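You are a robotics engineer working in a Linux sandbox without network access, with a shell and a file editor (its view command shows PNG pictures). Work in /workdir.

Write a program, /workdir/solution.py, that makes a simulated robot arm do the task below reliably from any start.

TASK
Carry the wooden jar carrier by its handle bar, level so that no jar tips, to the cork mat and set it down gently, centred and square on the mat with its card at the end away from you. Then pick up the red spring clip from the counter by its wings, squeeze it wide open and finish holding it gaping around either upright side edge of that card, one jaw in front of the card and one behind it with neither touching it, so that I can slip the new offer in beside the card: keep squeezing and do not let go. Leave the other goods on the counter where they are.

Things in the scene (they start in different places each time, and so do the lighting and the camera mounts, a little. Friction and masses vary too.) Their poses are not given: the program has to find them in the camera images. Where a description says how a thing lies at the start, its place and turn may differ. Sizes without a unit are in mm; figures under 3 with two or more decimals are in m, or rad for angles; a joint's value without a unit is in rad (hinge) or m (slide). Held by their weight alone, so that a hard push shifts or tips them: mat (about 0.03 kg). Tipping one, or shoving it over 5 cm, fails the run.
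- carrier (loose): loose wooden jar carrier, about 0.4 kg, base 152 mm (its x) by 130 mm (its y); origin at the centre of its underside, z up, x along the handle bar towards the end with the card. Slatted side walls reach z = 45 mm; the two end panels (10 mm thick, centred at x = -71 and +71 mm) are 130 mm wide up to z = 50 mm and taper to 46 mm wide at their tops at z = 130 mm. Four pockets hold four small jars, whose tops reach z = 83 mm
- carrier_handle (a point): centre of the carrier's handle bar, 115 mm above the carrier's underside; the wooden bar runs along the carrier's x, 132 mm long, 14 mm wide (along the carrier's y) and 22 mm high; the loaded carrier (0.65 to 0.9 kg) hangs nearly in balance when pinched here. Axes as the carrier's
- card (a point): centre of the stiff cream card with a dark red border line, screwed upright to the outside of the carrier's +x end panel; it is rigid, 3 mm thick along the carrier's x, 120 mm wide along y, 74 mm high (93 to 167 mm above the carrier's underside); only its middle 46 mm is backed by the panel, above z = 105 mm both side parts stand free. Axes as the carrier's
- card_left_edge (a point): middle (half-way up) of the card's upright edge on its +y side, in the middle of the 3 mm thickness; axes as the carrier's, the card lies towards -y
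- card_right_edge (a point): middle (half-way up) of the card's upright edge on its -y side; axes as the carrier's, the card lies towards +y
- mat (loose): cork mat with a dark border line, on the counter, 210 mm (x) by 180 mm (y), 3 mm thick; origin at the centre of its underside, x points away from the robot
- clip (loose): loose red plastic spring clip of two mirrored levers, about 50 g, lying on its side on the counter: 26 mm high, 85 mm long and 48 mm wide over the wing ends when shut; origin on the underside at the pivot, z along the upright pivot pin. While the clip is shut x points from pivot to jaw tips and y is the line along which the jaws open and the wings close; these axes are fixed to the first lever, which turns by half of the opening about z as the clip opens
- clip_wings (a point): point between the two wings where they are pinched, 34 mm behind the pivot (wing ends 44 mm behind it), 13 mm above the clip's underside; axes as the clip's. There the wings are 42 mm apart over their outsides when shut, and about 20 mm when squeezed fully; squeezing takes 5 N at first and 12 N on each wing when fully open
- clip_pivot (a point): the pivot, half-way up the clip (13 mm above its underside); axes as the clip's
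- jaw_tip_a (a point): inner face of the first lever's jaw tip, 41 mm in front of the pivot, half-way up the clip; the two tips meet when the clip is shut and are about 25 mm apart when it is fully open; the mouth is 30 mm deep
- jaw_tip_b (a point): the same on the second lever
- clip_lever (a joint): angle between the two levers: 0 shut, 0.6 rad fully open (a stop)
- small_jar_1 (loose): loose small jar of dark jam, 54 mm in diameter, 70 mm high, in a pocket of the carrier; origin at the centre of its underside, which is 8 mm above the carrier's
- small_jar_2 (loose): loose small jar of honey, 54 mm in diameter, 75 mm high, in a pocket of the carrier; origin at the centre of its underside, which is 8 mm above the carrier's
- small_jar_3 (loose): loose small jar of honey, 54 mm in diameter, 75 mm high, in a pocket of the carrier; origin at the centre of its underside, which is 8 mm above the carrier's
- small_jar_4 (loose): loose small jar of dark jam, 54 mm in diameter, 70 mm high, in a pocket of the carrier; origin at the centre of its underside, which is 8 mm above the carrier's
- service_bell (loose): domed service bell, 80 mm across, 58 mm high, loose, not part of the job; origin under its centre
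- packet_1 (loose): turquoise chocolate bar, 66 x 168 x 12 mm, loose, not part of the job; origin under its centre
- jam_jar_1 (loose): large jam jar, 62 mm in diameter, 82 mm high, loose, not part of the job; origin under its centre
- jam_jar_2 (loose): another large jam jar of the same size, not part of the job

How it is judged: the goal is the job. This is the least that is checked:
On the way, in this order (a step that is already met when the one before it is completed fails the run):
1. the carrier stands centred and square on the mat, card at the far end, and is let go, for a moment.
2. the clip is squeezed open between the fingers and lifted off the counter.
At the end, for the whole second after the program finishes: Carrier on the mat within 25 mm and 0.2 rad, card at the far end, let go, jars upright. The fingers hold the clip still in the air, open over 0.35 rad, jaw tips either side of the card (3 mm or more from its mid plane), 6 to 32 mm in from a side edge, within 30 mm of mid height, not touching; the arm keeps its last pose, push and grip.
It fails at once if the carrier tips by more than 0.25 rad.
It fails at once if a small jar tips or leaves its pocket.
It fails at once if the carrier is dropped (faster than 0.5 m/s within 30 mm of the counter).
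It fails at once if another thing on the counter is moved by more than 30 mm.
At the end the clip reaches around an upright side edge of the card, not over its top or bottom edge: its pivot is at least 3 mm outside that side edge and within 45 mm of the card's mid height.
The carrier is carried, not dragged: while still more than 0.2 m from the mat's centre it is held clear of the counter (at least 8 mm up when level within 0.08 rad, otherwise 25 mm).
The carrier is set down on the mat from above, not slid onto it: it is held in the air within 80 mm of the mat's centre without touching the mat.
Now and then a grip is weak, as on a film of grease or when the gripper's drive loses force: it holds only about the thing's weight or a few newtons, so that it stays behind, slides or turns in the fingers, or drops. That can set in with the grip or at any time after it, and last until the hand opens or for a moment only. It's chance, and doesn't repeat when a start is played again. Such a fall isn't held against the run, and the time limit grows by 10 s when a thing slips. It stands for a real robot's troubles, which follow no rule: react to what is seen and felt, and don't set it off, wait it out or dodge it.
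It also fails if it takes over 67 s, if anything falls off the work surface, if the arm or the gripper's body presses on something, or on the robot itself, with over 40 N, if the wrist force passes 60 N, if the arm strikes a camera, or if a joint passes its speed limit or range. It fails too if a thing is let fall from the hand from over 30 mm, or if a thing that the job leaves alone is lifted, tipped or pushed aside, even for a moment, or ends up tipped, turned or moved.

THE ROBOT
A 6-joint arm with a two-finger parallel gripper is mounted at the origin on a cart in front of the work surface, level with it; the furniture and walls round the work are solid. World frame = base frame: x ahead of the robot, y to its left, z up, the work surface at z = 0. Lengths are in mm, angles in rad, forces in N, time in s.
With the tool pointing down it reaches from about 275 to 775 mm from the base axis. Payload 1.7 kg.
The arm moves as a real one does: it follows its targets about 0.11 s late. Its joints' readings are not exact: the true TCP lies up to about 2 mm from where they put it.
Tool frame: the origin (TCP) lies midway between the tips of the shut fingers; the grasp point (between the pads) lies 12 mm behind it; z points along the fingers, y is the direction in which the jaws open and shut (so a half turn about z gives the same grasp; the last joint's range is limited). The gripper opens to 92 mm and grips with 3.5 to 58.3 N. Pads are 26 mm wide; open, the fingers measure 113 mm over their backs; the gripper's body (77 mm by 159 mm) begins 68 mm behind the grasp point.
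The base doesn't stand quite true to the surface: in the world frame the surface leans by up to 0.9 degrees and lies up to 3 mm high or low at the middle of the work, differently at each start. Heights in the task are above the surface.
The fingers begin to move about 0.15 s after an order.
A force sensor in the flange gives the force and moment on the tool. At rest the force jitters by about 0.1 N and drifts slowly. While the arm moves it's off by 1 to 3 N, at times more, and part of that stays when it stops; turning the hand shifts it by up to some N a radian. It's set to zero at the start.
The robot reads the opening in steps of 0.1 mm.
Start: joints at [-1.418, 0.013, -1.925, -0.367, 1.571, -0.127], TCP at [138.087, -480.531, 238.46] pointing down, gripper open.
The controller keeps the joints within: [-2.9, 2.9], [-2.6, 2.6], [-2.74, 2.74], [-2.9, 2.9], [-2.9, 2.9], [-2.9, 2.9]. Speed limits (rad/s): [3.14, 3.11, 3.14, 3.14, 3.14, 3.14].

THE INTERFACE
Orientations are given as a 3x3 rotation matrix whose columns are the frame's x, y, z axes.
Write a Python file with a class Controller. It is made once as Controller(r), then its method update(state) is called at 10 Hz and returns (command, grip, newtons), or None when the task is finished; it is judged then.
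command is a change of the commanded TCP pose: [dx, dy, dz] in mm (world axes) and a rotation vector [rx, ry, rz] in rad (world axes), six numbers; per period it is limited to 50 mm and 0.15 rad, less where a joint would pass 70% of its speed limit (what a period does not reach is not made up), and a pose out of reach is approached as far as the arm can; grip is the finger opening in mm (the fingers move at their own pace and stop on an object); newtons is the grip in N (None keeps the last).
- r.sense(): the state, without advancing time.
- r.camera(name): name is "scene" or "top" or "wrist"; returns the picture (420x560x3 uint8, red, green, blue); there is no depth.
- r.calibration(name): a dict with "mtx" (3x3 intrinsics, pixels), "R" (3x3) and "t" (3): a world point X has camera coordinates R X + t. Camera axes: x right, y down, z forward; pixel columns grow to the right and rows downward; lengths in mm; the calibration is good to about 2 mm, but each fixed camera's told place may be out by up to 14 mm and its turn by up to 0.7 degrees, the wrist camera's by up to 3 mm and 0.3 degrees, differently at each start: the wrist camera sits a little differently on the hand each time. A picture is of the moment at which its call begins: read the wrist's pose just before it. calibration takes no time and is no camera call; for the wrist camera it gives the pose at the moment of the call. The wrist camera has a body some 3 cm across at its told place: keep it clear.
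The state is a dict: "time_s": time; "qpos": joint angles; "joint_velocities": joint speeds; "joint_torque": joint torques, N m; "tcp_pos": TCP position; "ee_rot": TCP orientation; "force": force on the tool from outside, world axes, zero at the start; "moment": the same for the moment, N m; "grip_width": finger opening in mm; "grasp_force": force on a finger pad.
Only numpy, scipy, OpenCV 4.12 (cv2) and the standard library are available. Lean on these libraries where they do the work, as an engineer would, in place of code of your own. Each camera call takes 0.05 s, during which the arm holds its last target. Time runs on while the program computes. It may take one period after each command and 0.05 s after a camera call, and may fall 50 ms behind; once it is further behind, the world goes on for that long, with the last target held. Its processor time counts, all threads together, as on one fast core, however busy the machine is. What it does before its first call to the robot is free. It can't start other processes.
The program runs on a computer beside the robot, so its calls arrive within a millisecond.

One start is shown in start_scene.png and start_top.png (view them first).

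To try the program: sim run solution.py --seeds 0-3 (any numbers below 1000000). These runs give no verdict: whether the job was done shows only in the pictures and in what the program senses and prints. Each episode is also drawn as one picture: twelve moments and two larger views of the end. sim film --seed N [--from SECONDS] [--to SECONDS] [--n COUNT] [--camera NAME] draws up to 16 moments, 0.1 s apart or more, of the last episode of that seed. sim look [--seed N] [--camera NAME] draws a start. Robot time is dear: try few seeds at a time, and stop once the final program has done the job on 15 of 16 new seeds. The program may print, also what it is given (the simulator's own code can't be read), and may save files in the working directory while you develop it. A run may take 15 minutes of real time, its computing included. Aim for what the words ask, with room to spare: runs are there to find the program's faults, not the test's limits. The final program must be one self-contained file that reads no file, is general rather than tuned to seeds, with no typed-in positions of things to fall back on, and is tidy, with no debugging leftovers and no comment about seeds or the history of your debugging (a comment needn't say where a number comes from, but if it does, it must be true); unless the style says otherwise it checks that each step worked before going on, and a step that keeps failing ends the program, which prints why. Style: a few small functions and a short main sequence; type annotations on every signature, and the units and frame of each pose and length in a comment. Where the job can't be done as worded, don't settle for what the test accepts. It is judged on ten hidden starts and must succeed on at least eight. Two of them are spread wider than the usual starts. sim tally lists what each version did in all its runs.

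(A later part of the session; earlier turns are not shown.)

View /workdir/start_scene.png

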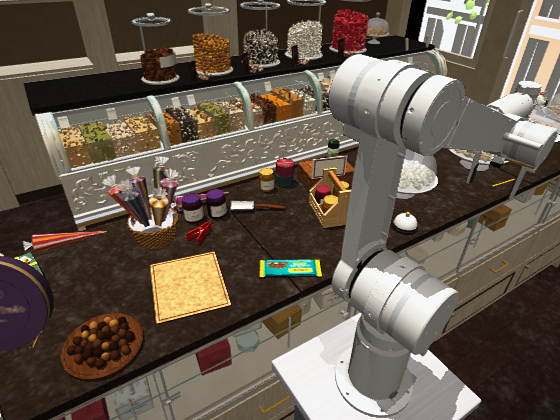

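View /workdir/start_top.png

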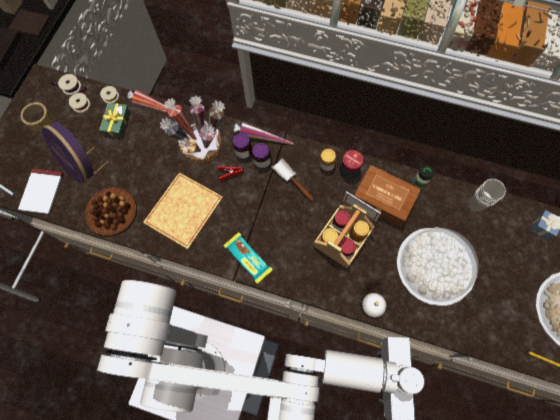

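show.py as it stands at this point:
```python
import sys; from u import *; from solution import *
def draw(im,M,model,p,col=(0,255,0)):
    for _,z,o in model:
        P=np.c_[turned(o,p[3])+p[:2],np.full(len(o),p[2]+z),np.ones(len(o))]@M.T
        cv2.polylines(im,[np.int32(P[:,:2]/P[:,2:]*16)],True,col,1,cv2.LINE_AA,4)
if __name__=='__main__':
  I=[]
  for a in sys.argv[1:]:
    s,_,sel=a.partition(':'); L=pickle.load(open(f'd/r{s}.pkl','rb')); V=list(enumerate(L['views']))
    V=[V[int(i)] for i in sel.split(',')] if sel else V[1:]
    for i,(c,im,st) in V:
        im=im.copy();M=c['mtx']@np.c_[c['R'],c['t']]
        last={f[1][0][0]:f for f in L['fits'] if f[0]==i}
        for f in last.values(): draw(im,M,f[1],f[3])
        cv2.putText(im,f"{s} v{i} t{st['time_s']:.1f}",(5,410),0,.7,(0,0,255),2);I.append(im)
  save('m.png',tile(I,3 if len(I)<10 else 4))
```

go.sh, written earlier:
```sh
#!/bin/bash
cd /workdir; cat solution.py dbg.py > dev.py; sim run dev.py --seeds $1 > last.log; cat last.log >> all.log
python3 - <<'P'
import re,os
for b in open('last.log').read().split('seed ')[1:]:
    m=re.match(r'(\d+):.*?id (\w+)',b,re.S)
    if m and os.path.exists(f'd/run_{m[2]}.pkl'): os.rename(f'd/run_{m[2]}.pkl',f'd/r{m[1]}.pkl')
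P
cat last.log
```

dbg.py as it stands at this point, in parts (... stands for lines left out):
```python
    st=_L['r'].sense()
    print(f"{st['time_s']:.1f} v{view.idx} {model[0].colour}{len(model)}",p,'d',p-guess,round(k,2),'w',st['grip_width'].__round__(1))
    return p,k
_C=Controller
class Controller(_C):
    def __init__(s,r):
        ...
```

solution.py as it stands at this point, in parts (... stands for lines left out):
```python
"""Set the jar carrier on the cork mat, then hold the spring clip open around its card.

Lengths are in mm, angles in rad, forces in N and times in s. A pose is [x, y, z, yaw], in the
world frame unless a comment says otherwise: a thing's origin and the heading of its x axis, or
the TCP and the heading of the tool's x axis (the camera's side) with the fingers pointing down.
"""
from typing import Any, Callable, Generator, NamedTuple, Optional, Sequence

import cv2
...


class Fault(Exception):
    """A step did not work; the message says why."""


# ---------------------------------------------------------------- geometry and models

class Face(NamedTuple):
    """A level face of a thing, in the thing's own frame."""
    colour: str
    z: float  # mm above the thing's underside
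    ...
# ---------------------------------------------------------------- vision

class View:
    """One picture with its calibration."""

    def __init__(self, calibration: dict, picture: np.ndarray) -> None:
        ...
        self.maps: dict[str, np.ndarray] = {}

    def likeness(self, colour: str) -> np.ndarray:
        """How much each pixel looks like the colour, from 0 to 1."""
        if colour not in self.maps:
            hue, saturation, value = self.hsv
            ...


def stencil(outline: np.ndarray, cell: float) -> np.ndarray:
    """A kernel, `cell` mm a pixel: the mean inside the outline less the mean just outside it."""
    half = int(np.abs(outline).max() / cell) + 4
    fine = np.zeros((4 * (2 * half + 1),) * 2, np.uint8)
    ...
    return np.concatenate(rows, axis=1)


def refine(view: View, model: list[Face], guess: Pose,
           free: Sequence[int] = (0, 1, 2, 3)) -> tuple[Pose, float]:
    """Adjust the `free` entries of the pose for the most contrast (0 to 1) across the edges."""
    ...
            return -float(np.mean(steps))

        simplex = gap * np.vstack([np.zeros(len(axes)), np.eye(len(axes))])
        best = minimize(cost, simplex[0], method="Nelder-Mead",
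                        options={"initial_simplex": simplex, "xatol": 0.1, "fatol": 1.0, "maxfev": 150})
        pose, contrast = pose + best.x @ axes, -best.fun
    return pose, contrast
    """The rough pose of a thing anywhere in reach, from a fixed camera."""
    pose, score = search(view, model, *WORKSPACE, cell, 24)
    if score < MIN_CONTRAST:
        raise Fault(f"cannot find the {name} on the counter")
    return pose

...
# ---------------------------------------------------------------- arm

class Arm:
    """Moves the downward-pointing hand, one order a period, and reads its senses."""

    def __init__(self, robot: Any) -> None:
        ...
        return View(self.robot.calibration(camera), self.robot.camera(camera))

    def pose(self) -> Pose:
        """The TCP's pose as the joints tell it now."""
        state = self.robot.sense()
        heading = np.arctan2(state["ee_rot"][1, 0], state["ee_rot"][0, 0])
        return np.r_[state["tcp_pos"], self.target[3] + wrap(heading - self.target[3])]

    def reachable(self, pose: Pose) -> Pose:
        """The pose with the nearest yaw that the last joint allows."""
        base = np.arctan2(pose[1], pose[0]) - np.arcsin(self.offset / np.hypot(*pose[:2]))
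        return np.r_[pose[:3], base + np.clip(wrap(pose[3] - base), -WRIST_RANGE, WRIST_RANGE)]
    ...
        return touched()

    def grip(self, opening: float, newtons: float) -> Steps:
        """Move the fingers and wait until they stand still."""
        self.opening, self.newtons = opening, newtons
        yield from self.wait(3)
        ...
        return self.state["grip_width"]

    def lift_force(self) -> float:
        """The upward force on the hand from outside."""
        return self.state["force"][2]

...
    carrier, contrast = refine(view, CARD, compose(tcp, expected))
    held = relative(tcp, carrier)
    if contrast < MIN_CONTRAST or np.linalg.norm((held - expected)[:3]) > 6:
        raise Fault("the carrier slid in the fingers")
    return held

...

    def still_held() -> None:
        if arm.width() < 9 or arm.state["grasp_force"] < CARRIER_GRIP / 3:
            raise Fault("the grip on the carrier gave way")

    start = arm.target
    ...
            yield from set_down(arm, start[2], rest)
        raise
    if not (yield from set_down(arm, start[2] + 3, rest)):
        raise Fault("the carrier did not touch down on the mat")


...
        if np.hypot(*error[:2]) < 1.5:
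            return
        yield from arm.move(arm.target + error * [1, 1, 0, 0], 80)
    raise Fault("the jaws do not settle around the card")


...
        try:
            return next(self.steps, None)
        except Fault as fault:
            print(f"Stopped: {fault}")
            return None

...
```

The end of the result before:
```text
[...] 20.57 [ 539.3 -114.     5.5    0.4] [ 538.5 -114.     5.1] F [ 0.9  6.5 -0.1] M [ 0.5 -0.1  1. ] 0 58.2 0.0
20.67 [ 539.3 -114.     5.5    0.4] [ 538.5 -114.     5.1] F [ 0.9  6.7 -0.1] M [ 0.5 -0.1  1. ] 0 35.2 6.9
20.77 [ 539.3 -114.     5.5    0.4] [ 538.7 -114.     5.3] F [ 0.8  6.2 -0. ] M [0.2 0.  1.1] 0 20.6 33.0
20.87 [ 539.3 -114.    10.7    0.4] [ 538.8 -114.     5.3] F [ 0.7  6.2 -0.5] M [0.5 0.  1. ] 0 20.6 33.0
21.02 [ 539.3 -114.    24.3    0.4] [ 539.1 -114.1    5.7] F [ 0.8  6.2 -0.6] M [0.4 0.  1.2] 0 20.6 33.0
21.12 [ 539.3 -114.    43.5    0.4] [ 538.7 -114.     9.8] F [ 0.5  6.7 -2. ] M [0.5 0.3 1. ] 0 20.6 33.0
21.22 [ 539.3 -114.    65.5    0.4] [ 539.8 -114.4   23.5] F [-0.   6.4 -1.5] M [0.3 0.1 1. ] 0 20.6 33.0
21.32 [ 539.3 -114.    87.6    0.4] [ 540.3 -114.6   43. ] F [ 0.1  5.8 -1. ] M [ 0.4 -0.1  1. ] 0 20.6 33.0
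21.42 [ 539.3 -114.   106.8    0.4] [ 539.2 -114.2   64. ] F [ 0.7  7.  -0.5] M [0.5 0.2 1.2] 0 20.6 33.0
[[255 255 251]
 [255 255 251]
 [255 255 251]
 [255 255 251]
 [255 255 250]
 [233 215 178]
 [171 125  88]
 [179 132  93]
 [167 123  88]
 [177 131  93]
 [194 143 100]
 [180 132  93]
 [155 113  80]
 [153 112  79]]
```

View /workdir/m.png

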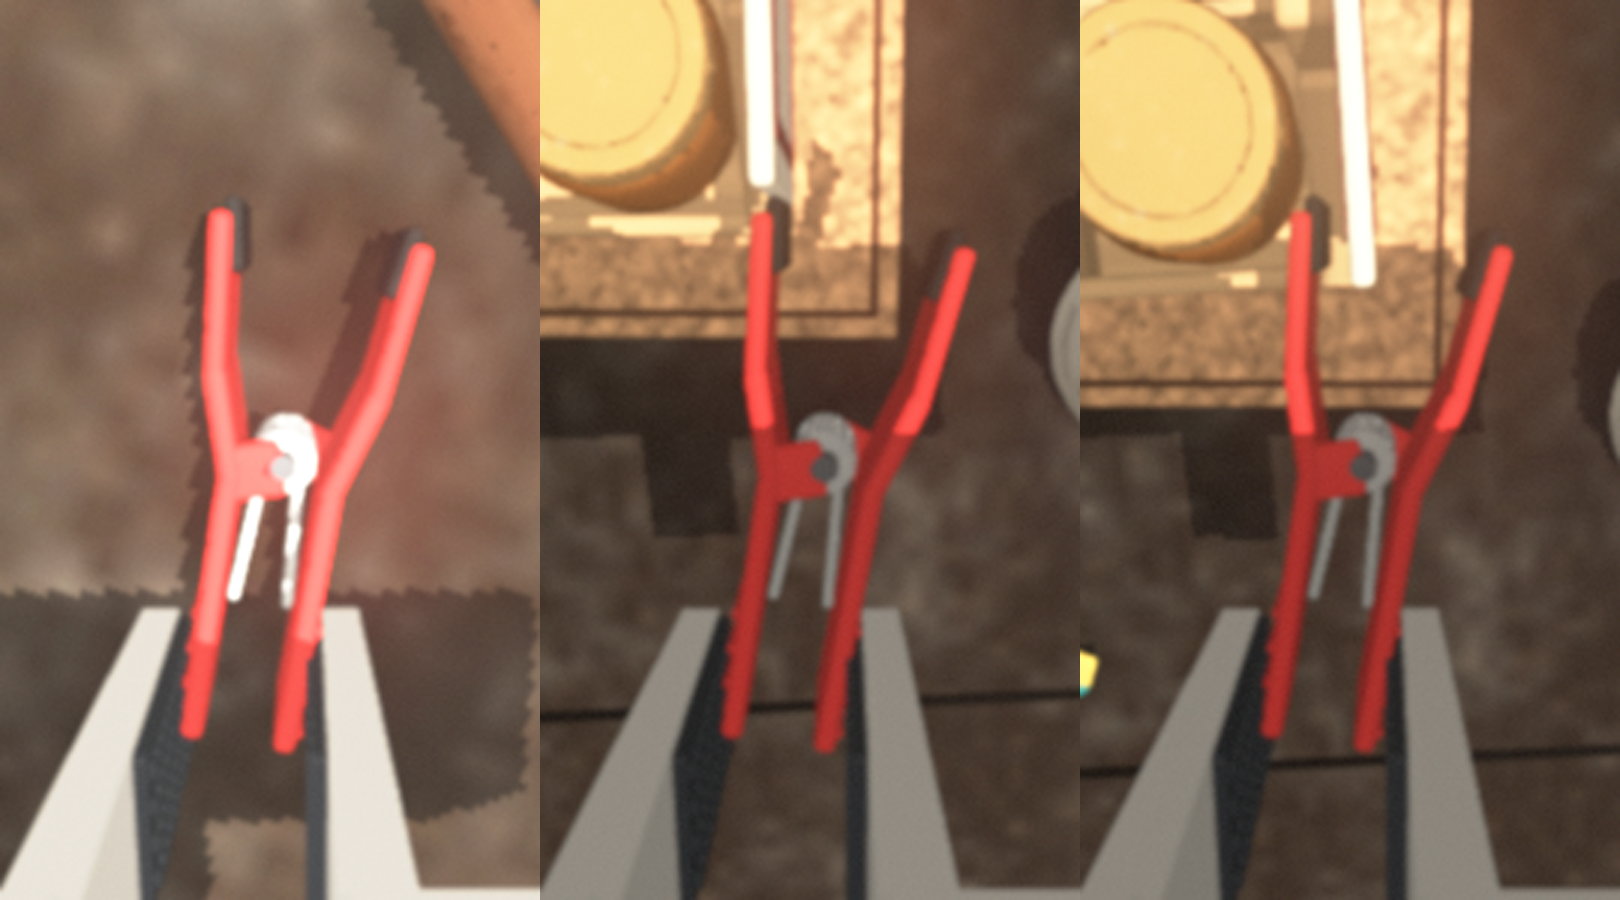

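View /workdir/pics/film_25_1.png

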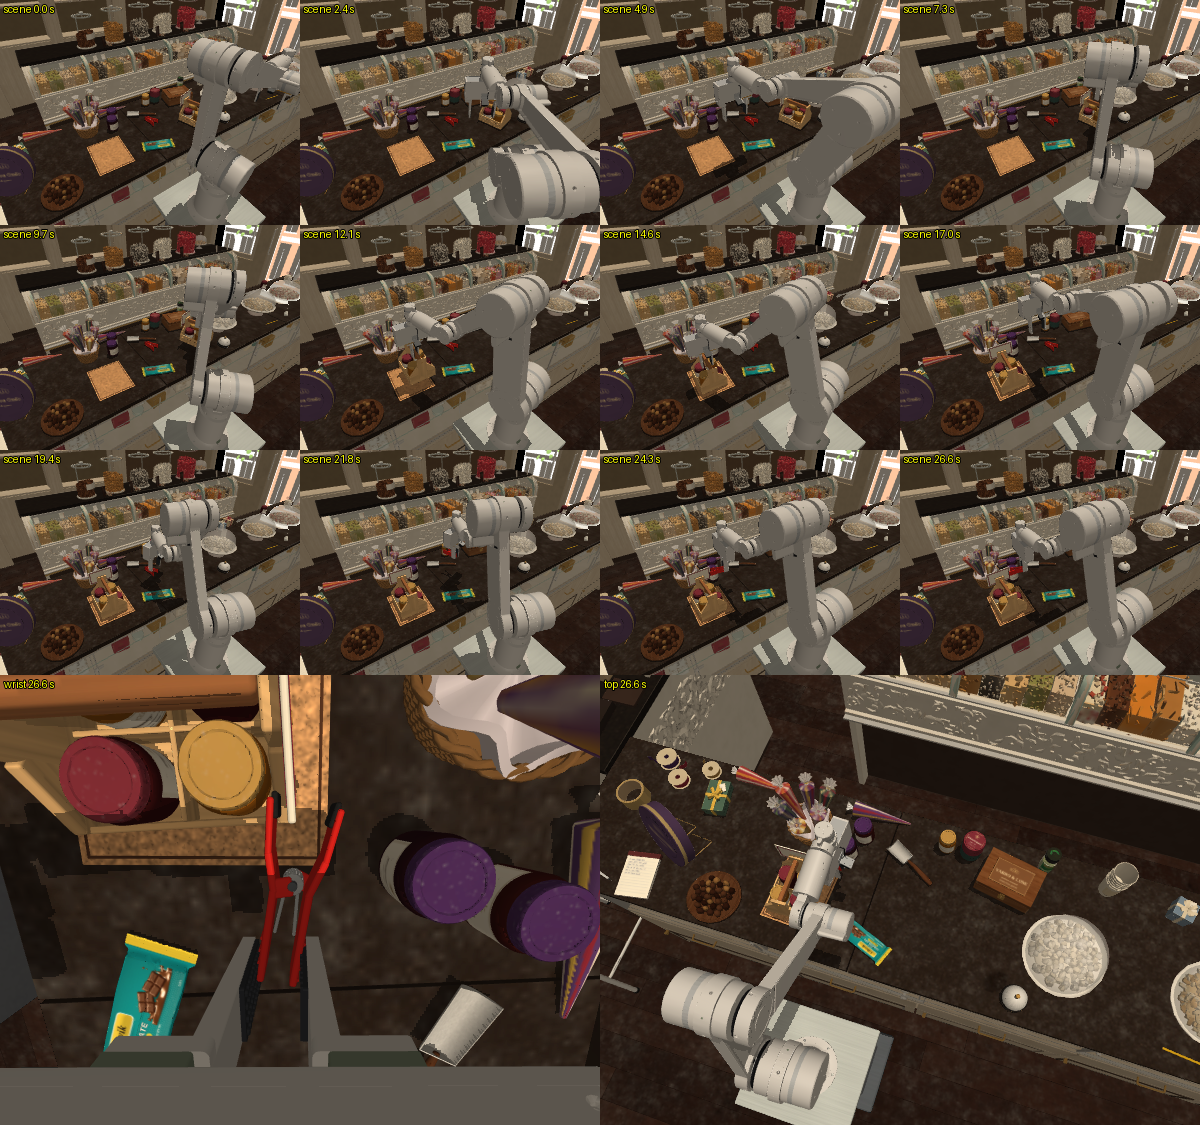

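```bash
cd /workdir; cat > solution.py <<'E'
"""Set the jar carrier on the cork mat, then hold the spring clip open around its card.

Lengths are in mm, angles in rad and forces in N. A pose is [x, y, z, yaw], in the world frame
unless a comment says otherwise: a thing's origin and the heading of its x axis, or the TCP and
the heading of the tool's x axis (the camera's side) with the fingers pointing down. A pose
"in the hand" is relative to the TCP's: x towards the camera's side, y to the left of that, z up.
"""
from typing import Any, Callable, Generator, NamedTuple, Optional, Sequence

import cv2
import numpy as np
from scipy.optimize import minimize
from scipy.spatial.transform import Rotation

Pose = np.ndarray
Order = tuple[np.ndarray, float, float]  # change of the TCP (world), finger opening, grip force
Steps = Generator[Order, None, Any]  # an action that gives one order per control period

COUNTER_CENTRE = np.array([510.0, 0, 0, 0])  # world: middle of the searched part of the counter
COUNTER_REACH = (240.0, 480.0)  # mm searched to each side of it, along world x and y
LOOK_Z = 240.0  # world mm: TCP height for overview pictures
TRAVEL_Z = 195.0  # world mm: TCP height at which the fingers clear the card
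WRIST_RANGE = 2.86  # rad the last joint may turn either way
HANDLE_TCP_Z = 96.0  # mm: TCP above the carrier's underside while it grips the handle
CLIP_TCP_Z = 8.0  # mm: TCP above the clip's underside while it grips the wings
WINGS = 36.0  # mm from the middle of the pads forward to the clip's pivot
JAW_REACH = 39.0  # mm from the open clip's pivot forward to its jaw tips
JAW_DEPTH = 18.0  # mm the jaw tips finish in from the card's side edge
CARRIER_GRIP, CLIP_GRIP = 55.0, 35.0  # N
MIN_CONTRAST = 0.12  # a fit that scores less has not found its thing
TRIES = 4


class Fault(Exception):
    """A step did not work; the message says why."""


# ---------------------------------------------------------------- geometry and models

def wrap(angle: float) -> float:
    return (angle + np.pi) % (2 * np.pi) - np.pi


def turned(xy: np.ndarray, yaw: float) -> np.ndarray:
    c, s = np.cos(yaw), np.sin(yaw)
    return xy @ np.array([[c, s], [-s, c]])


def compose(frame: Pose, local: Sequence[float]) -> Pose:
    """The pose that lies at `local` in `frame`."""
    return frame + np.r_[turned(np.asarray(local[:2]), frame[3]), local[2:]]


def relative(frame: Pose, pose: Pose) -> Pose:
    """`pose` in `frame`."""
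    gap = pose - frame
    return np.r_[turned(gap[:2], -frame[3]), gap[2], wrap(gap[3])]


def hand_for(thing: Pose, held: Pose) -> Pose:
    """The TCP pose that puts a thing, which is at `held` in the hand, at the pose `thing`."""
    return compose(thing, relative(held, np.zeros(4)))


def at_height(pose: Pose, z: float) -> Pose:
    return np.r_[pose[:2], z, pose[3]]


def along(start: Pose, goal: Pose, bow: float, share: float) -> Pose:
    """The pose at `share` (0 to 1) of a way that bows `bow` mm towards the robot (world -x)."""
    return start + share * (goal - start) - [bow * np.sin(np.pi * share), 0, 0, 0]


class Face(NamedTuple):
    """A level face of a thing, in the thing's own frame."""
    colour: str
    z: float  # mm above the thing's underside
    outline: np.ndarray  # corners (x, y) in mm, anticlockwise


def box(x0: float, x1: float, y0: float, y1: float) -> np.ndarray:
    return np.array([[x0, y0], [x1, y0], [x1, y1], [x0, y1]], float)


def lid(x: float, y: float) -> np.ndarray:
    angle = np.linspace(0, 2 * np.pi, 12, endpoint=False)
    return np.c_[x + 26 * np.cos(angle), y + 26 * np.sin(angle)]


def clip_model(opening: float) -> list[Face]:
    """Top and bottom of both levers, `opening` rad apart; x runs midway between the jaws."""
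    lever = turned(np.array([[-44, 19.8], [0, 6.2], [15, 6.2], [39, 2.0], [39, 6.0], [15, 10.4],
                             [0, 10.4], [-44, 24.2]]), opening / 2)
    return [Face("red", z, outline) for z in (26, 2) for outline in (lever, lever[::-1] * [1, -1])]


MAT = [Face("cork", 3, box(-105, 105, -90, 90))]
CARD = [Face("white", 167, box(76, 79, -60, 60))]
HANDLE = [Face("orange", 126, box(-66, 66, -7, 7))]
LIDS = [Face("crimson", 78, lid(35, 30)), Face("crimson", 78, lid(-35, -30)),
        Face("yellow", 83, lid(35, -30)), Face("yellow", 83, lid(-35, 30))]
CARRIER = CARD + HANDLE + LIDS
SHUT_CLIP, OPEN_CLIP = clip_model(0.0), clip_model(0.6)

# Hue band (degrees), least saturation and least brightness (0 to 255) of each colour.
COLOURS = {"red": (-7, 10, 140, 50), "crimson": (-24, -3, 105, 40), "orange": (14, 30, 115, 60),
           "yellow": (38, 56, 105, 70), "cork": (10, 68, 40, 70), "purple": (-100, -55, 80, 40)}


# ---------------------------------------------------------------- vision

class View:
    """One picture with its calibration."""

    def __init__(self, calibration: dict, picture: np.ndarray) -> None:
        self.matrix = calibration["mtx"] @ np.c_[calibration["R"], calibration["t"]]
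        self.rgb = picture.astype(np.float32)
        self.hsv = cv2.split(cv2.cvtColor(self.rgb, cv2.COLOR_RGB2HSV))
        self.maps: dict[str, np.ndarray] = {}

    def likeness(self, colour: str) -> np.ndarray:
        """How much each pixel looks like the colour, from 0 to 1."""
        if colour not in self.maps:
            hue, saturation, value = self.hsv
            if colour == "white":
                margin = (value * (1 - saturation) / (value + 40) - 0.66) / 0.3
            else:
                low, high, least_saturation, least_value = COLOURS[colour]
                off_hue = np.abs((hue - (low + high) / 2 + 180) % 360 - 180)
                margin = np.minimum.reduce([((high - low) / 2 - off_hue) / 6,
                                            (255 * saturation - least_saturation) / 50,
                                            (value - least_value) / 60])
            likeness = np.clip(margin + 0.5, 0, 1)
            if colour == "cork":  # the counter has the same hue, only darker
                likeness *= np.clip((self.rgb[..., 1] - 60) / 130, 0, 1)
            self.maps[colour] = cv2.GaussianBlur(likeness, (0, 0), 0.8)
        return self.maps[colour]

    def sample(self, colour: str, xy: np.ndarray, z: float) -> np.ndarray:
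        """The likeness at a 2-D array of world (x, y) at world height z; 0 outside the picture."""
        pixels = xy @ self.matrix[:, :2].T + self.matrix[:, 2:] @ [z, 1]
        pixels = np.float32(pixels[..., :2] / pixels[..., 2:])
        return cv2.remap(self.likeness(colour), pixels, None, cv2.INTER_LINEAR)


def plan_grid(centre: Pose, reach: Sequence[float], cell: float) -> np.ndarray:
    """World (x, y) points, `cell` mm apart, up to `reach` (x, y) mm from the centre."""
    return np.dstack(np.meshgrid(*(centre[i] + np.arange(-reach[i], reach[i], cell) for i in (0, 1))))


def stencil(outline: np.ndarray, cell: float) -> np.ndarray:
    """A kernel, `cell` mm a pixel: the mean inside the outline less the mean just outside it."""
    half = int(np.abs(outline).max() / cell) + 4
    fine = np.zeros((4 * (2 * half + 1),) * 2, np.uint8)
    cv2.fillPoly(fine, [np.int32(np.round(4 * (outline / cell + half) + 1.5))], 1)
    inside = cv2.resize(np.float32(fine), None, fx=0.25, fy=0.25, interpolation=cv2.INTER_AREA)
    around = cv2.dilate(inside, np.ones((5, 5))) - inside
    return inside / inside.sum() - around / around.sum()


def search(view: View, name: str, model: list[Face], near: Pose, reach: Sequence[float],
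           cell: float) -> Pose:
    """Rough pose of a thing at the height of `near` and within `reach` (x, y) mm of it."""
    grid = plan_grid(near, np.add(reach, 120), cell)
    within = np.uint8((np.abs(grid - near[:2]) <= reach).all(axis=2))
    plans = [view.sample(face.colour, grid, near[2] + face.z) for face in model]
    found = []
    for yaw in np.linspace(-np.pi, np.pi, 32, endpoint=False):
        scores = np.mean([cv2.filter2D(plan, -1, stencil(turned(face.outline, yaw), cell))
                          for face, plan in zip(model, plans)], axis=0)
        _, score, _, (column, row) = cv2.minMaxLoc(scores, within)
        found.append((score, *grid[row, column], near[2], yaw))
    score, *pose = max(found)
    if score < MIN_CONTRAST:
        raise Fault(f"cannot find the {name}")
    return np.array(pose)


def edge_pairs(outline: np.ndarray, gap: float) -> np.ndarray:
    """Two rows of (x, y) points along the outline: just inside it, and `gap` mm outside it."""
    rows = []
    for start, end in zip(outline, np.roll(outline, -1, axis=0)):
        length = np.linalg.norm(end - start)
        points = np.linspace(start, end, max(6, int(length / 8)) + 2)[1:-1]
        inward = turned((end - start) / length, np.pi / 2)
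        rows.append([points + min(gap, 1.5) * inward, points - gap * inward])
    return np.concatenate(rows, axis=1)


def contrast(view: View, model: list[Face], pairs: list[np.ndarray], pose: Pose) -> float:
    """How clearly (0 to 1) the model's edges show in the picture when it is at the pose."""
    samples = [view.sample(face.colour, turned(xy, pose[3]) + pose[:2], pose[2] + face.z)
               for face, xy in zip(model, pairs)]
    return float(np.mean([np.mean(inside - outside) for inside, outside in samples]))


def refine(view: View, name: str, model: list[Face], guesses: Sequence[Pose],
           free: Sequence[int] = (0, 1, 3)) -> Pose:
    """Fit the model's edges to the picture by adjusting the `free` entries of the best guess."""
    axes = np.diag([1.0, 1.0, 2.0, 0.015])[list(free)]
    for gap in (3.0, 1.0):
        pairs = [edge_pairs(face.outline, gap) for face in model]
        start = max(guesses, key=lambda pose: contrast(view, model, pairs, pose))
        simplex = gap * np.vstack([np.zeros(len(axes)), np.eye(len(axes))])
        best = minimize(lambda step: -contrast(view, model, pairs, start + step @ axes), simplex[0],
                        method="Nelder-Mead", options={"initial_simplex": simplex, "xatol": 0.1,
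                                                       "fatol": 1.0, "maxfev": 150})
        guesses = [start + best.x @ axes]
    if -best.fun < MIN_CONTRAST:
        raise Fault(f"the {name} is not where it should be")
    return guesses[0]


def locate(view: View, name: str, model: list[Face], near: Pose, reach: float) -> Pose:
    """Exact pose of a thing at the height of `near` and within `reach` mm of it."""
    return refine(view, name, model, [search(view, name, model, near, (reach, reach), 3.5)])


def jam_jar_points(view: View) -> np.ndarray:
    """World (x, y) points that the purple lids of the large jam jars cover."""
    grid = plan_grid(COUNTER_CENTRE, COUNTER_REACH, 5.0)
    purple = np.uint8(view.sample("purple", grid, 82) > 0.5)
    return grid[cv2.morphologyEx(purple, cv2.MORPH_OPEN, np.ones((3, 3))) > 0]


# ---------------------------------------------------------------- the arm

class Arm:
    """Moves the downward-pointing hand, one order a period, and reads its senses."""

    def __init__(self, robot: Any) -> None:
        self.robot = robot
        self.state = robot.sense()
        self.rotation = self.state["ee_rot"]  # commanded TCP orientation, world
        self.target = self.pose()  # commanded TCP pose
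        # mm that the TCP lies to the left of the upright plane that the first joint turns
        self.offset = turned(self.target[:2], -self.state["qpos"][0])[1]
        self.opening, self.newtons = 64.0, 20.0

    def view(self, camera: str = "wrist") -> View:
        return View(self.robot.calibration(camera), self.robot.camera(camera))

    def pose(self) -> Pose:
        """The TCP's pose as the joints tell it now."""
        state = self.robot.sense()
        return np.r_[state["tcp_pos"], np.arctan2(state["ee_rot"][1, 0], state["ee_rot"][0, 0])]

    def width(self) -> float:
        return self.state["grip_width"]

    def push_up(self) -> float:
        """The upward force on the hand from outside."""
        return self.state["force"][2]

    def reachable(self, pose: Pose) -> Pose:
        """The pose with the nearest yaw that the last joint allows."""
        base = np.arctan2(pose[1], pose[0]) - np.arcsin(self.offset / np.hypot(*pose[:2]))
        return np.r_[pose[:3], base + np.clip(wrap(pose[3] - base), -WRIST_RANGE, WRIST_RANGE)]

    def order(self, pose: Pose) -> Order:
        rotation = Rotation.from_euler("xz", [np.pi, pose[3]]).as_matrix()
        turn = Rotation.from_matrix(rotation @ self.rotation.T).as_rotvec()
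        change = np.r_[pose[:3] - self.target[:3], turn]
        self.target, self.rotation = pose, rotation
        return change, self.opening, self.newtons

    def wait(self, periods: int = 3) -> Steps:
        for _ in range(periods):
            yield self.order(self.target)

    def move(self, goal: Pose, speed: float = 380.0, bow: float = 0.0,
             check: Callable[[], None] = lambda: None) -> Steps:
        """Ease to the goal at up to `speed` mm/s, calling `check` in every period."""
        start, goal = self.target, self.reachable(goal)
        periods = max(15 * np.linalg.norm((goal - start)[:3]) / speed, 12 * abs(goal[3] - start[3]), 3)
        for time in np.linspace(0, 1, int(np.ceil(periods)) + 1)[1:]:
            check()
            yield self.order(along(start, goal, bow, time * time * (3 - 2 * time)))

    def reach_down(self, goal: Pose, speed: float) -> Steps:
        """Move down with empty fingers; a Fault if the hand meets anything."""
        limit = self.push_up() + 8

        def check() -> None:
            if self.push_up() > limit:
                raise Fault("the hand met something on its way down")

        yield from self.move(goal, speed, check=check)

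    def lower(self, expected_z: float, limit: float) -> Steps:
        """Sink to about the TCP height `expected_z`; say if the upward force passed `limit` N."""
        yield from self.move(at_height(self.target, min(expected_z + 12, self.target[2])), 120)
        while self.target[2] > expected_z - 14 and self.push_up() < limit:
            yield self.order(self.target - [0, 0, 1.2, 0])
        return self.push_up() >= limit

    def grip(self, opening: float, newtons: float) -> Steps:
        """Move the fingers and wait until they stand still."""
        self.opening, self.newtons = opening, newtons
        yield from self.wait(3)
        for _ in range(20):
            before = self.width()
            yield from self.wait(1)
            if abs(self.width() - before) < 0.3:
                return

    def look_at(self, place: Pose) -> Steps:
        """Rise clear of the goods and return a wrist picture taken from above the place."""
        if self.target[2] < TRAVEL_Z:
            yield from self.move(at_height(self.target, TRAVEL_Z))
        goal = np.array([place[0] - 35, place[1], LOOK_Z, 0])
        yield from self.move(goal, bow=-0.08 * abs(goal[1] - self.target[1]))
        yield from self.wait()
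        return self.view()


# ---------------------------------------------------------------- the carrier

def find_mat(view: View, near: Pose) -> Pose:
    """The mat's pose, with its x axis pointing away from the robot."""
    mat = locate(view, "mat", MAT, near, 45)
    return np.r_[mat[:3], wrap(2 * mat[3]) / 2]


def plan_carry(start: Pose, goal: Pose, jars: np.ndarray) -> tuple[float, float]:
    """Lift and bow (mm) of the carrier's way: low and round the jam jars, or else over them."""
    for bow in (0.0, 30.0, 60.0):
        way = [along(start, goal, bow, share) for share in np.linspace(0, 1, 30)]
        near_edge = min(pose[0] for pose in way) < min(start[0], goal[0], 390)
        near_jar = any((np.abs(turned(jars - pose[:2], -pose[3])) < [100, 85]).all(axis=1).any()
                       for pose in way)
        if not near_edge and not near_jar:
            return 42.0, bow
    return 105.0, 0.0


def carrier_in_hand(arm: Arm) -> Pose:
    """The carrier's pose in the hand, as its card shows it."""
    tcp = arm.pose()
    guesses = [compose(tcp, [x, 0, z - HANDLE_TCP_Z, 0]) for x in range(-9, 10, 3) for z in range(-32, 9, 4)]
    return relative(tcp, refine(arm.view(), "carrier", CARD, guesses, free=(0, 1, 2, 3)))


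def grasp_carrier(arm: Arm, carrier: Pose) -> Steps:
    """Close the fingers on the middle of the handle bar."""
    yield from arm.move(compose(carrier, [0, 0, 160, 0]))
    yield from arm.wait(4)
    guesses = [compose(carrier, [0, 0, z, 0]) for z in range(-8, 25, 4)]
    carrier = refine(arm.view(), "carrier", CARD + HANDLE, guesses, free=(0, 1, 2, 3))
    yield from arm.reach_down(compose(carrier, [0, 0, HANDLE_TCP_Z, 0]), 150)
    yield from arm.wait(1)


def carry(arm: Arm, mat: Pose, jars: np.ndarray) -> Steps:
    """Grip the handle and take the carrier to the mat; returns the height it stands at there."""
    def check() -> None:
        if abs(arm.width() - 14) > 4 or arm.state["grasp_force"] < CARRIER_GRIP / 3:
            raise Fault("the grip on the carrier gave way")

    unloaded = arm.push_up() - 2.5  # N: above this the hand no longer bears the carrier
    yield from arm.grip(0, CARRIER_GRIP)
    check()
    held = gripped = carrier_in_hand(arm)
    start = compose(arm.pose(), held)
    lift, bow = plan_carry(start, mat, jars)
    try:
        yield from arm.move(arm.target + [-5, 0, lift, 0], 120, check=check)
        yield from arm.wait(2)
        held = carrier_in_hand(arm)
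        if np.linalg.norm((held - gripped)[:3]) > 5:
            raise Fault("the carrier slid in the fingers")
        yield from arm.move(at_height(hand_for(mat, held), arm.target[2]), 300, bow, check)
        yield from arm.wait(2)
        held = carrier_in_hand(arm)
    except Fault:
        if arm.width() > 9:
            yield from arm.lower(start[2] - held[2], unloaded)
        raise
    if not (yield from arm.lower(start[2] + 3 - held[2], unloaded)):
        raise Fault("the carrier did not touch down on the mat")
    check()
    return start[2], compose(arm.pose(), carrier_in_hand(arm))[2], held[1]


def place_carrier(arm: Arm, carrier: Pose, mat: Pose, jars: np.ndarray) -> Steps:
    """Carry until the carrier is seen centred and square on the mat."""
    carrier = locate((yield from arm.look_at(carrier)), "carrier", CARRIER, carrier, 60)
    level = 0
    for _ in range(TRIES):
        try:
            yield from grasp_carrier(arm, carrier)
            level, carrier[2], side = yield from carry(arm, mat, jars)
        except Fault as fault:
            print(f"{fault}: letting go to look again")
        yield from arm.grip(60, CARRIER_GRIP)
        near = at_height(arm.target, carrier[2])
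        view = yield from arm.look_at(near)
        carrier = locate(view, "carrier", CARRIER, near, 90)
        if np.hypot(*(carrier - mat)[:2]) < 150:
            mat = refine(view, "mat", MAT, [mat])
        error = relative(mat, carrier)
        if np.hypot(*error[:2]) < 8 and abs(error[3]) < 0.06:
            return carrier, (level + carrier[2] - 3) / 2, side
    raise Fault(f"the carrier is not on the mat after {TRIES} tries")


# ---------------------------------------------------------------- the clip

def check_squeeze(arm: Arm) -> None:
    if not 16 < arm.width() < 25:
        raise Fault("the clip is not squeezed open")


def clip_in_hand(arm: Arm, view: View, tcp: Pose) -> Pose:
    """The open clip's pose in the hand."""
    check_squeeze(arm)
    guesses = [compose(compose(tcp, [0, 0, -CLIP_TCP_Z, yaw]), [WINGS + x, y, 0, 0])
               for yaw in np.linspace(-0.35, 0.35, 11) for x in (-4, 0, 4, 8) for y in (-2.5, 0, 2.5)]
    return relative(tcp, refine(view, "clip", OPEN_CLIP, guesses, free=(0, 1, 2, 3)))


def grasp_clip(arm: Arm, clip: Pose, side: float) -> Steps:
    """Bring the open fingers down on both sides of the wings."""
    held = np.array([WINGS, side, -CLIP_TCP_Z, 0])
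    arm.opening = 64.0
    yield from arm.move(at_height(hand_for(clip, held), TRAVEL_Z))
    yield from arm.reach_down(at_height(arm.target, clip[2] + 45), 220)
    yield from arm.wait()
    clip = refine(arm.view(), "clip", SHUT_CLIP, [clip])
    yield from arm.reach_down(hand_for(clip, held), 60)
    yield from arm.wait(1)


def squeeze(arm: Arm) -> Steps:
    for arm.opening in range(52, 20, -6):
        arm.newtons = CLIP_GRIP
        yield from arm.wait(1)
    yield from arm.grip(0, CLIP_GRIP)


def clip_at_card(carrier: Pose, side: float, depth: float) -> Pose:
    """The clip's pose with its jaw tips `depth` mm in from the card's edge on `side` (+1: left)."""
    return compose(carrier, [77.5, side * (60 + JAW_REACH - depth), 130 - 13, -side * np.pi / 2])


def offer_clip(arm: Arm, carrier: Pose) -> Steps:
    side = -np.sign(carrier[1])
    corner = [Face("white", 167, box(76, 79, *sorted([45 * side, 60 * side])))]
    check = lambda: check_squeeze(arm)
    yield from squeeze(arm)
    held = clip_in_hand(arm, arm.view(), arm.pose())
    yield from arm.move(at_height(arm.target, carrier[2] + 117 + CLIP_TCP_Z), 250, check=check)
    yield from arm.wait(2)
    held = clip_in_hand(arm, arm.view(), arm.pose())
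    yield from arm.move(hand_for(clip_at_card(carrier, side, -40), held), 300, check=check)
    yield from arm.move(hand_for(clip_at_card(carrier, side, -10), held), 120, check=check)
    for attempt in range(5):
        yield from arm.wait()
        tcp, view = arm.pose(), arm.view()
        held = clip_in_hand(arm, view, tcp)
        guesses = [compose(carrier, [x, y, 0, 0]) for x in range(-8, 9, 2) for y in range(-6, 7, 2)]
        seen = refine(view, "card", corner, guesses, free=(0, 1))
        error = hand_for(clip_at_card(seen, side, JAW_DEPTH), held) - tcp
        error[3] = wrap(error[3])
        print('err', error, 'held', held)
        if np.hypot(*error[:2]) < 1.5:
            return
        yield from arm.move(arm.target + error, 80, check=check)
    raise Fault("the jaws do not settle around the card")


def job(arm: Arm) -> Steps:
    top = arm.view("top")
    rough_mat = search(top, "mat", MAT, COUNTER_CENTRE, COUNTER_REACH, 6)
    carrier = search(top, "carrier", CARRIER, COUNTER_CENTRE, COUNTER_REACH, 6)
    clip = search(top, "clip", SHUT_CLIP[:2], COUNTER_CENTRE, COUNTER_REACH, 3.5)
    mat = find_mat((yield from arm.look_at(rough_mat)), rough_mat)
    shift = (mat - rough_mat) * [1, 1, 0, 0]
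    carrier, level, side = yield from place_carrier(arm, carrier + shift, mat, jam_jar_points(top) + shift[:2])
    clip = at_height(clip + shift, level)
    clip = locate((yield from arm.look_at(clip)), "clip", SHUT_CLIP, clip, 60)
    yield from grasp_clip(arm, clip, side)
    yield from offer_clip(arm, carrier)


class Controller:
    def __init__(self, r: Any) -> None:
        self.arm = Arm(r)
        self.steps = job(self.arm)

    def update(self, state: dict) -> Optional[Order]:
        self.arm.state = state
        try:
            return next(self.steps, None)
        except Fault as fault:
            print(f"Stopped: {fault}")
            return None
E
python3 - <<'E'
s=open('dbg.py').read()
a=s.index('def refine');b=s.index('_C=Controller')
s=s[:a]+'''def refine(view,name,model,guesses,free=(0,1,3)):
    st=_L['r'].sense()
    try: p=_refine(view,name,model,guesses,free)
    except Fault: print(f"{st['time_s']:.1f} v{view.idx} {name} FAIL"); raise
    k=contrast(view,model,[edge_pairs(f.outline,1.) for f in model],p); _L['fits'].append((view.idx,[tuple(f) for f in model],guesses[0],p,k))
    c,_,s0=_L['views'][view.idx]; tcp=np.r_[s0['tcp_pos'],np.arctan2(s0['ee_rot'][1,0],s0['ee_rot'][0,0])]
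    print(f"{st['time_s']:.1f} v{view.idx} {name}",p,'rel',relative(tcp,p),round(k,2),'w',round(st['grip_width'],1))
    return p
'''+s[b:]
open('dbg.py','w').write(s)
E
./go.sh 2; ./go.sh 16-17; python3 show.py 2:8,9,10,11,12,13,14,15 16:8,9,10,11,12,13,14,-1
```

View /workdir/m.png

```text
seed 2: ran (26.96 s, 1.11 s of it while the program computed)
  peaks (forces smoothed over 0.04 s; joint_speed as a share of its limit): {'wrist_N': 9.53, 'joint_speed': 0.36}
  printed:
    id 711953
    2.5 v1 mat [ 502.   -322.26    0.      2.92] rel [  21.35   -3.87 -240.99    2.92] 0.41 w 64.0
    5.1 v2 carrier [495.57 181.88   0.    -0.29] rel [  34.86    0.37 -240.41   -0.29] 0.21 w 64.0
    5.9 v3 carrier [495.5  182.75   1.14  -0.29] rel [  -0.49    0.3  -159.89    0.  ] 0.72 w 64.0
    7.3 v4 carrier [495.54 182.67   1.26  -0.29] rel [ -0.43   0.63 -96.7   -0.  ] 0.92 w 13.7
    8.1 v5 carrier [490.09 182.81  42.14  -0.29] rel [ -0.14   0.46 -97.08  -0.  ] 0.85 w 13.7
    11.0 v6 carrier [ 501.68 -322.     42.59   -0.22] rel [ -0.37   0.56 -97.06   0.  ] 0.95 w 13.7
    13.1 v7 carrier [ 502.33 -323.     -1.33   -0.22] rel [ -0.75   0.63 -97.05   0.  ] 0.96 w 13.7
    15.1 v8 carrier [ 502.4  -324.3    -1.33   -0.23] rel [  34.94   -1.73 -241.71   -0.23] 0.29 w 60.1
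    15.1 v8 mat [ 502.65 -322.79    0.     -0.22] rel [  35.19   -0.21 -240.38   -0.22] 0.25 w 60.1
    17.1 v9 clip [567.15  24.51  -1.53  -0.53] rel [  32.28   -0.55 -241.65   -0.53] 0.3 w 60.1
    19.2 v10 clip [568.32  27.58  -1.53  -0.55] rel [ 35.3    4.07 -45.79  -0.02] 0.46 w 64.0
    21.4 v11 clip [570.02  26.95  -5.19  -0.53] rel [ 37.58   1.08 -12.18   0.02] 0.37 w 19.0
    22.4 v12 clip [572.97  24.86 118.06  -0.54] rel [41.28  0.93 -5.78  0.02] 0.44 w 19.0
    24.8 v13 clip [ 602.28 -235.05  114.08   -1.8 ] rel [40.37  0.87 -7.87  0.01] 0.53 w 19.0
    24.8 v13 card [ 506.29 -322.8    -1.33   -0.23] rel [ 148.77  -70.99 -123.28    1.59] 0.45 w 19.0
    err [ -2.69 -26.02   1.59   0.01] held [40.34  0.85 -7.89  0.01]
    25.6 v14 clip [ 599.77 -261.43  116.52   -1.79] rel [40.8   0.75 -6.93  0.01] 0.5 w 19.0
    25.6 v14 card [ 506.08 -322.77   -1.33   -0.23] rel [ 122.36  -75.99 -124.78    1.58] 0.43 w 19.0
    err [-0.01  0.3  -0.84 -0.  ] held [40.81  0.74 -6.94  0.01]
seed 2 drawn, picture: /workdir/pics/film_26_2.png
1 run
seed 16: ran (29.13 s, 1.08 s of it while the program computed)
  peaks (forces smoothed over 0.04 s; joint_speed as a share of its limit): {'wrist_N': 9.38, 'joint_speed': 0.39}
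  printed:
    id ce469c
    3.8 v1 mat [447.35 188.4    0.     0.18] rel [  44.49    8.89 -240.77    0.18] 0.33 w 64.0
    6.2 v2 carrier [ 451.75 -260.71    0.     -0.11] rel [  33.32    0.47 -240.37   -0.11] 0.21 w 64.0
    7.0 v3 carrier [ 451.54 -260.19    4.63   -0.1 ] rel [  -0.57    1.65 -156.49    0.01] 0.7 w 64.0
    8.3 v4 carrier [ 452.   -258.78    4.41   -0.1 ] rel [  0.15   1.7  -97.25  -0.  ] 0.97 w 13.8
    9.1 v5 carrier [ 447.15 -258.     45.17   -0.1 ] rel [  0.53   1.63 -97.32   0.  ] 0.98 w 13.8
    11.7 v6 carrier [446.97 187.8   46.14   0.18] rel [  0.15   1.36 -97.09  -0.  ] 0.95 w 13.8
    13.5 v7 carrier [447.71 188.55   4.56   0.18] rel [ -0.22   1.72 -97.36  -0.  ] 0.97 w 13.8
    15.4 v8 carrier [448.59 188.19   4.56   0.18] rel [  36.63    1.97 -234.78    0.18] 0.19 w 60.1
    15.4 v8 mat [446.23 187.94   0.     0.18] rel [  34.27    1.72 -239.33    0.18] 0.26 w 60.1
    16.5 v9 clip [515.6   39.21   2.97  -3.22] rel [  34.6     3.3  -237.14    3.06] 0.38 w 60.1
    21.4 v10 clip [519.34  37.03   2.97  -3.21] rel [ 30.6   11.08 -45.49   0.26] 0.43 w 64.0
    23.5 v11 clip [511.35  39.51   2.93   3.06] rel [42.96 10.8  -8.6   0.25] 0.48 w 21.2
    24.6 v12 clip [511.31  39.46 121.44   3.06] rel [42.87 10.82 -8.39  0.25] 0.47 w 21.2
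    26.9 v13 clip [544.13  94.07 121.03   1.75] rel [42.54 10.98 -9.38  0.25] 0.45 w 21.2
    26.9 v13 card [448.12 185.63   4.56   0.18] rel [ 127.14  113.18 -125.85   -1.32] 0.67 w 21.2
    err [-5.47 25.57  0.52 -0.  ] held [42.55 10.92 -9.32  0.25]
    27.8 v14 clip [538.63 119.78 121.49   1.75] rel [42.4  10.97 -9.55  0.25] 0.42 w 21.2
    27.8 v14 card [448.15 185.95   4.56   0.18] rel [ 101.89  105.98 -126.48   -1.32] 0.68 w 21.2
    err [0.17 0.2  0.07 0.  ] held [42.41 10.99 -9.56  0.25]
seed 17: ran (30.23 s, 1.08 s of it while the program computed)
  peaks (forces smoothed over 0.04 s; joint_speed as a share of its limit): {'wrist_N': 8.25, 'joint_speed': 0.46}
  printed:
    id 3f4849
    2.5 v1 mat [ 422.21 -336.16    0.     -3.09] rel [  49.39  -11.86 -240.7    -3.09] 0.45 w 64.0
    5.0 v2 carrier [487.96 156.56   0.    -0.09] rel [  41.08    7.   -240.47   -0.09] 0.21 w 64.0
    5.8 v3 carrier [487.25 156.77   5.09  -0.09] rel [  -0.6    -0.55 -155.79   -0.  ] 0.76 w 64.0
    7.1 v4 carrier [487.44 157.85   5.4   -0.09] rel [ -0.46   1.3  -97.1   -0.  ] 0.99 w 13.8
    7.9 v5 carrier [481.88 156.86  45.36  -0.1 ] rel [ -0.1    1.42 -97.33  -0.  ] 0.99 w 13.8
    10.7 v6 carrier [ 422.23 -338.04   41.9     0.05] rel [  -0.24   -0.7  -101.7    -0.  ] 0.83 w 13.8
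    13.1 v7 carrier [ 422.54 -336.9     2.19    0.05] rel [ -0.61   1.72 -97.3   -0.  ] 0.96 w 13.8
    15.0 v8 carrier [ 422.72 -338.12    2.19    0.05] rel [  34.97   -0.89 -237.49    0.05] 0.26 w 60.1
    15.0 v8 mat [ 423.94 -336.04    0.      0.05] rel [  36.2     1.19 -239.68    0.05] 0.32 w 60.1
    17.0 v9 clip [580.77  24.25   2.3   -3.09] rel [  38.7     3.85 -238.32   -3.09] 0.35 w 60.1
    22.1 v10 clip [577.11  22.11   2.3   -3.08] rel [ 39.55  -5.59 -45.47  -0.16] 0.62 w 64.0
    24.2 v11 clip [570.12  16.5    4.77  -3.02] rel [43.58 -2.48 -6.1  -0.1 ] 0.51 w 19.9
    25.3 v12 clip [569.41  16.61 119.39  -3.02] rel [43.44 -2.46 -7.31 -0.1 ] 0.52 w 19.9
    27.9 v13 clip [ 494.58 -225.84  120.49   -1.52] rel [43.43 -2.35 -6.48 -0.09] 0.52 w 19.9
    27.9 v13 card [ 423.01 -341.23    2.19    0.05] rel [ 147.06  -90.08 -124.78    1.47] 0.62 w 19.9
    err [  1.84 -30.53  -1.29  -0.  ] held [43.42 -2.38 -6.51 -0.09]
    28.9 v14 clip [ 496.32 -256.3   119.31   -1.52] rel [43.58 -2.38 -6.22 -0.09] 0.5 w 19.9
    28.9 v14 card [ 423.13 -340.81    2.19    0.05] rel [ 116.67  -86.98 -123.34    1.48] 0.65 w 19.9
    err [ 0.15  0.34 -0.12 -0.  ] held [43.58 -2.38 -6.24 -0.09]
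seed 16 drawn, picture: /workdir/pics/film_28_16.png
seed 17 drawn, picture: /workdir/pics/film_28_17.png
2 run
Traceback (most recent call last):
  File "/workdir/show.py", line 10, in <module>
    V=[V[int(i)] for i in sel.split(',')] if sel else V[1:]
       ~^^^^^^^^
IndexError: list index out of range
```

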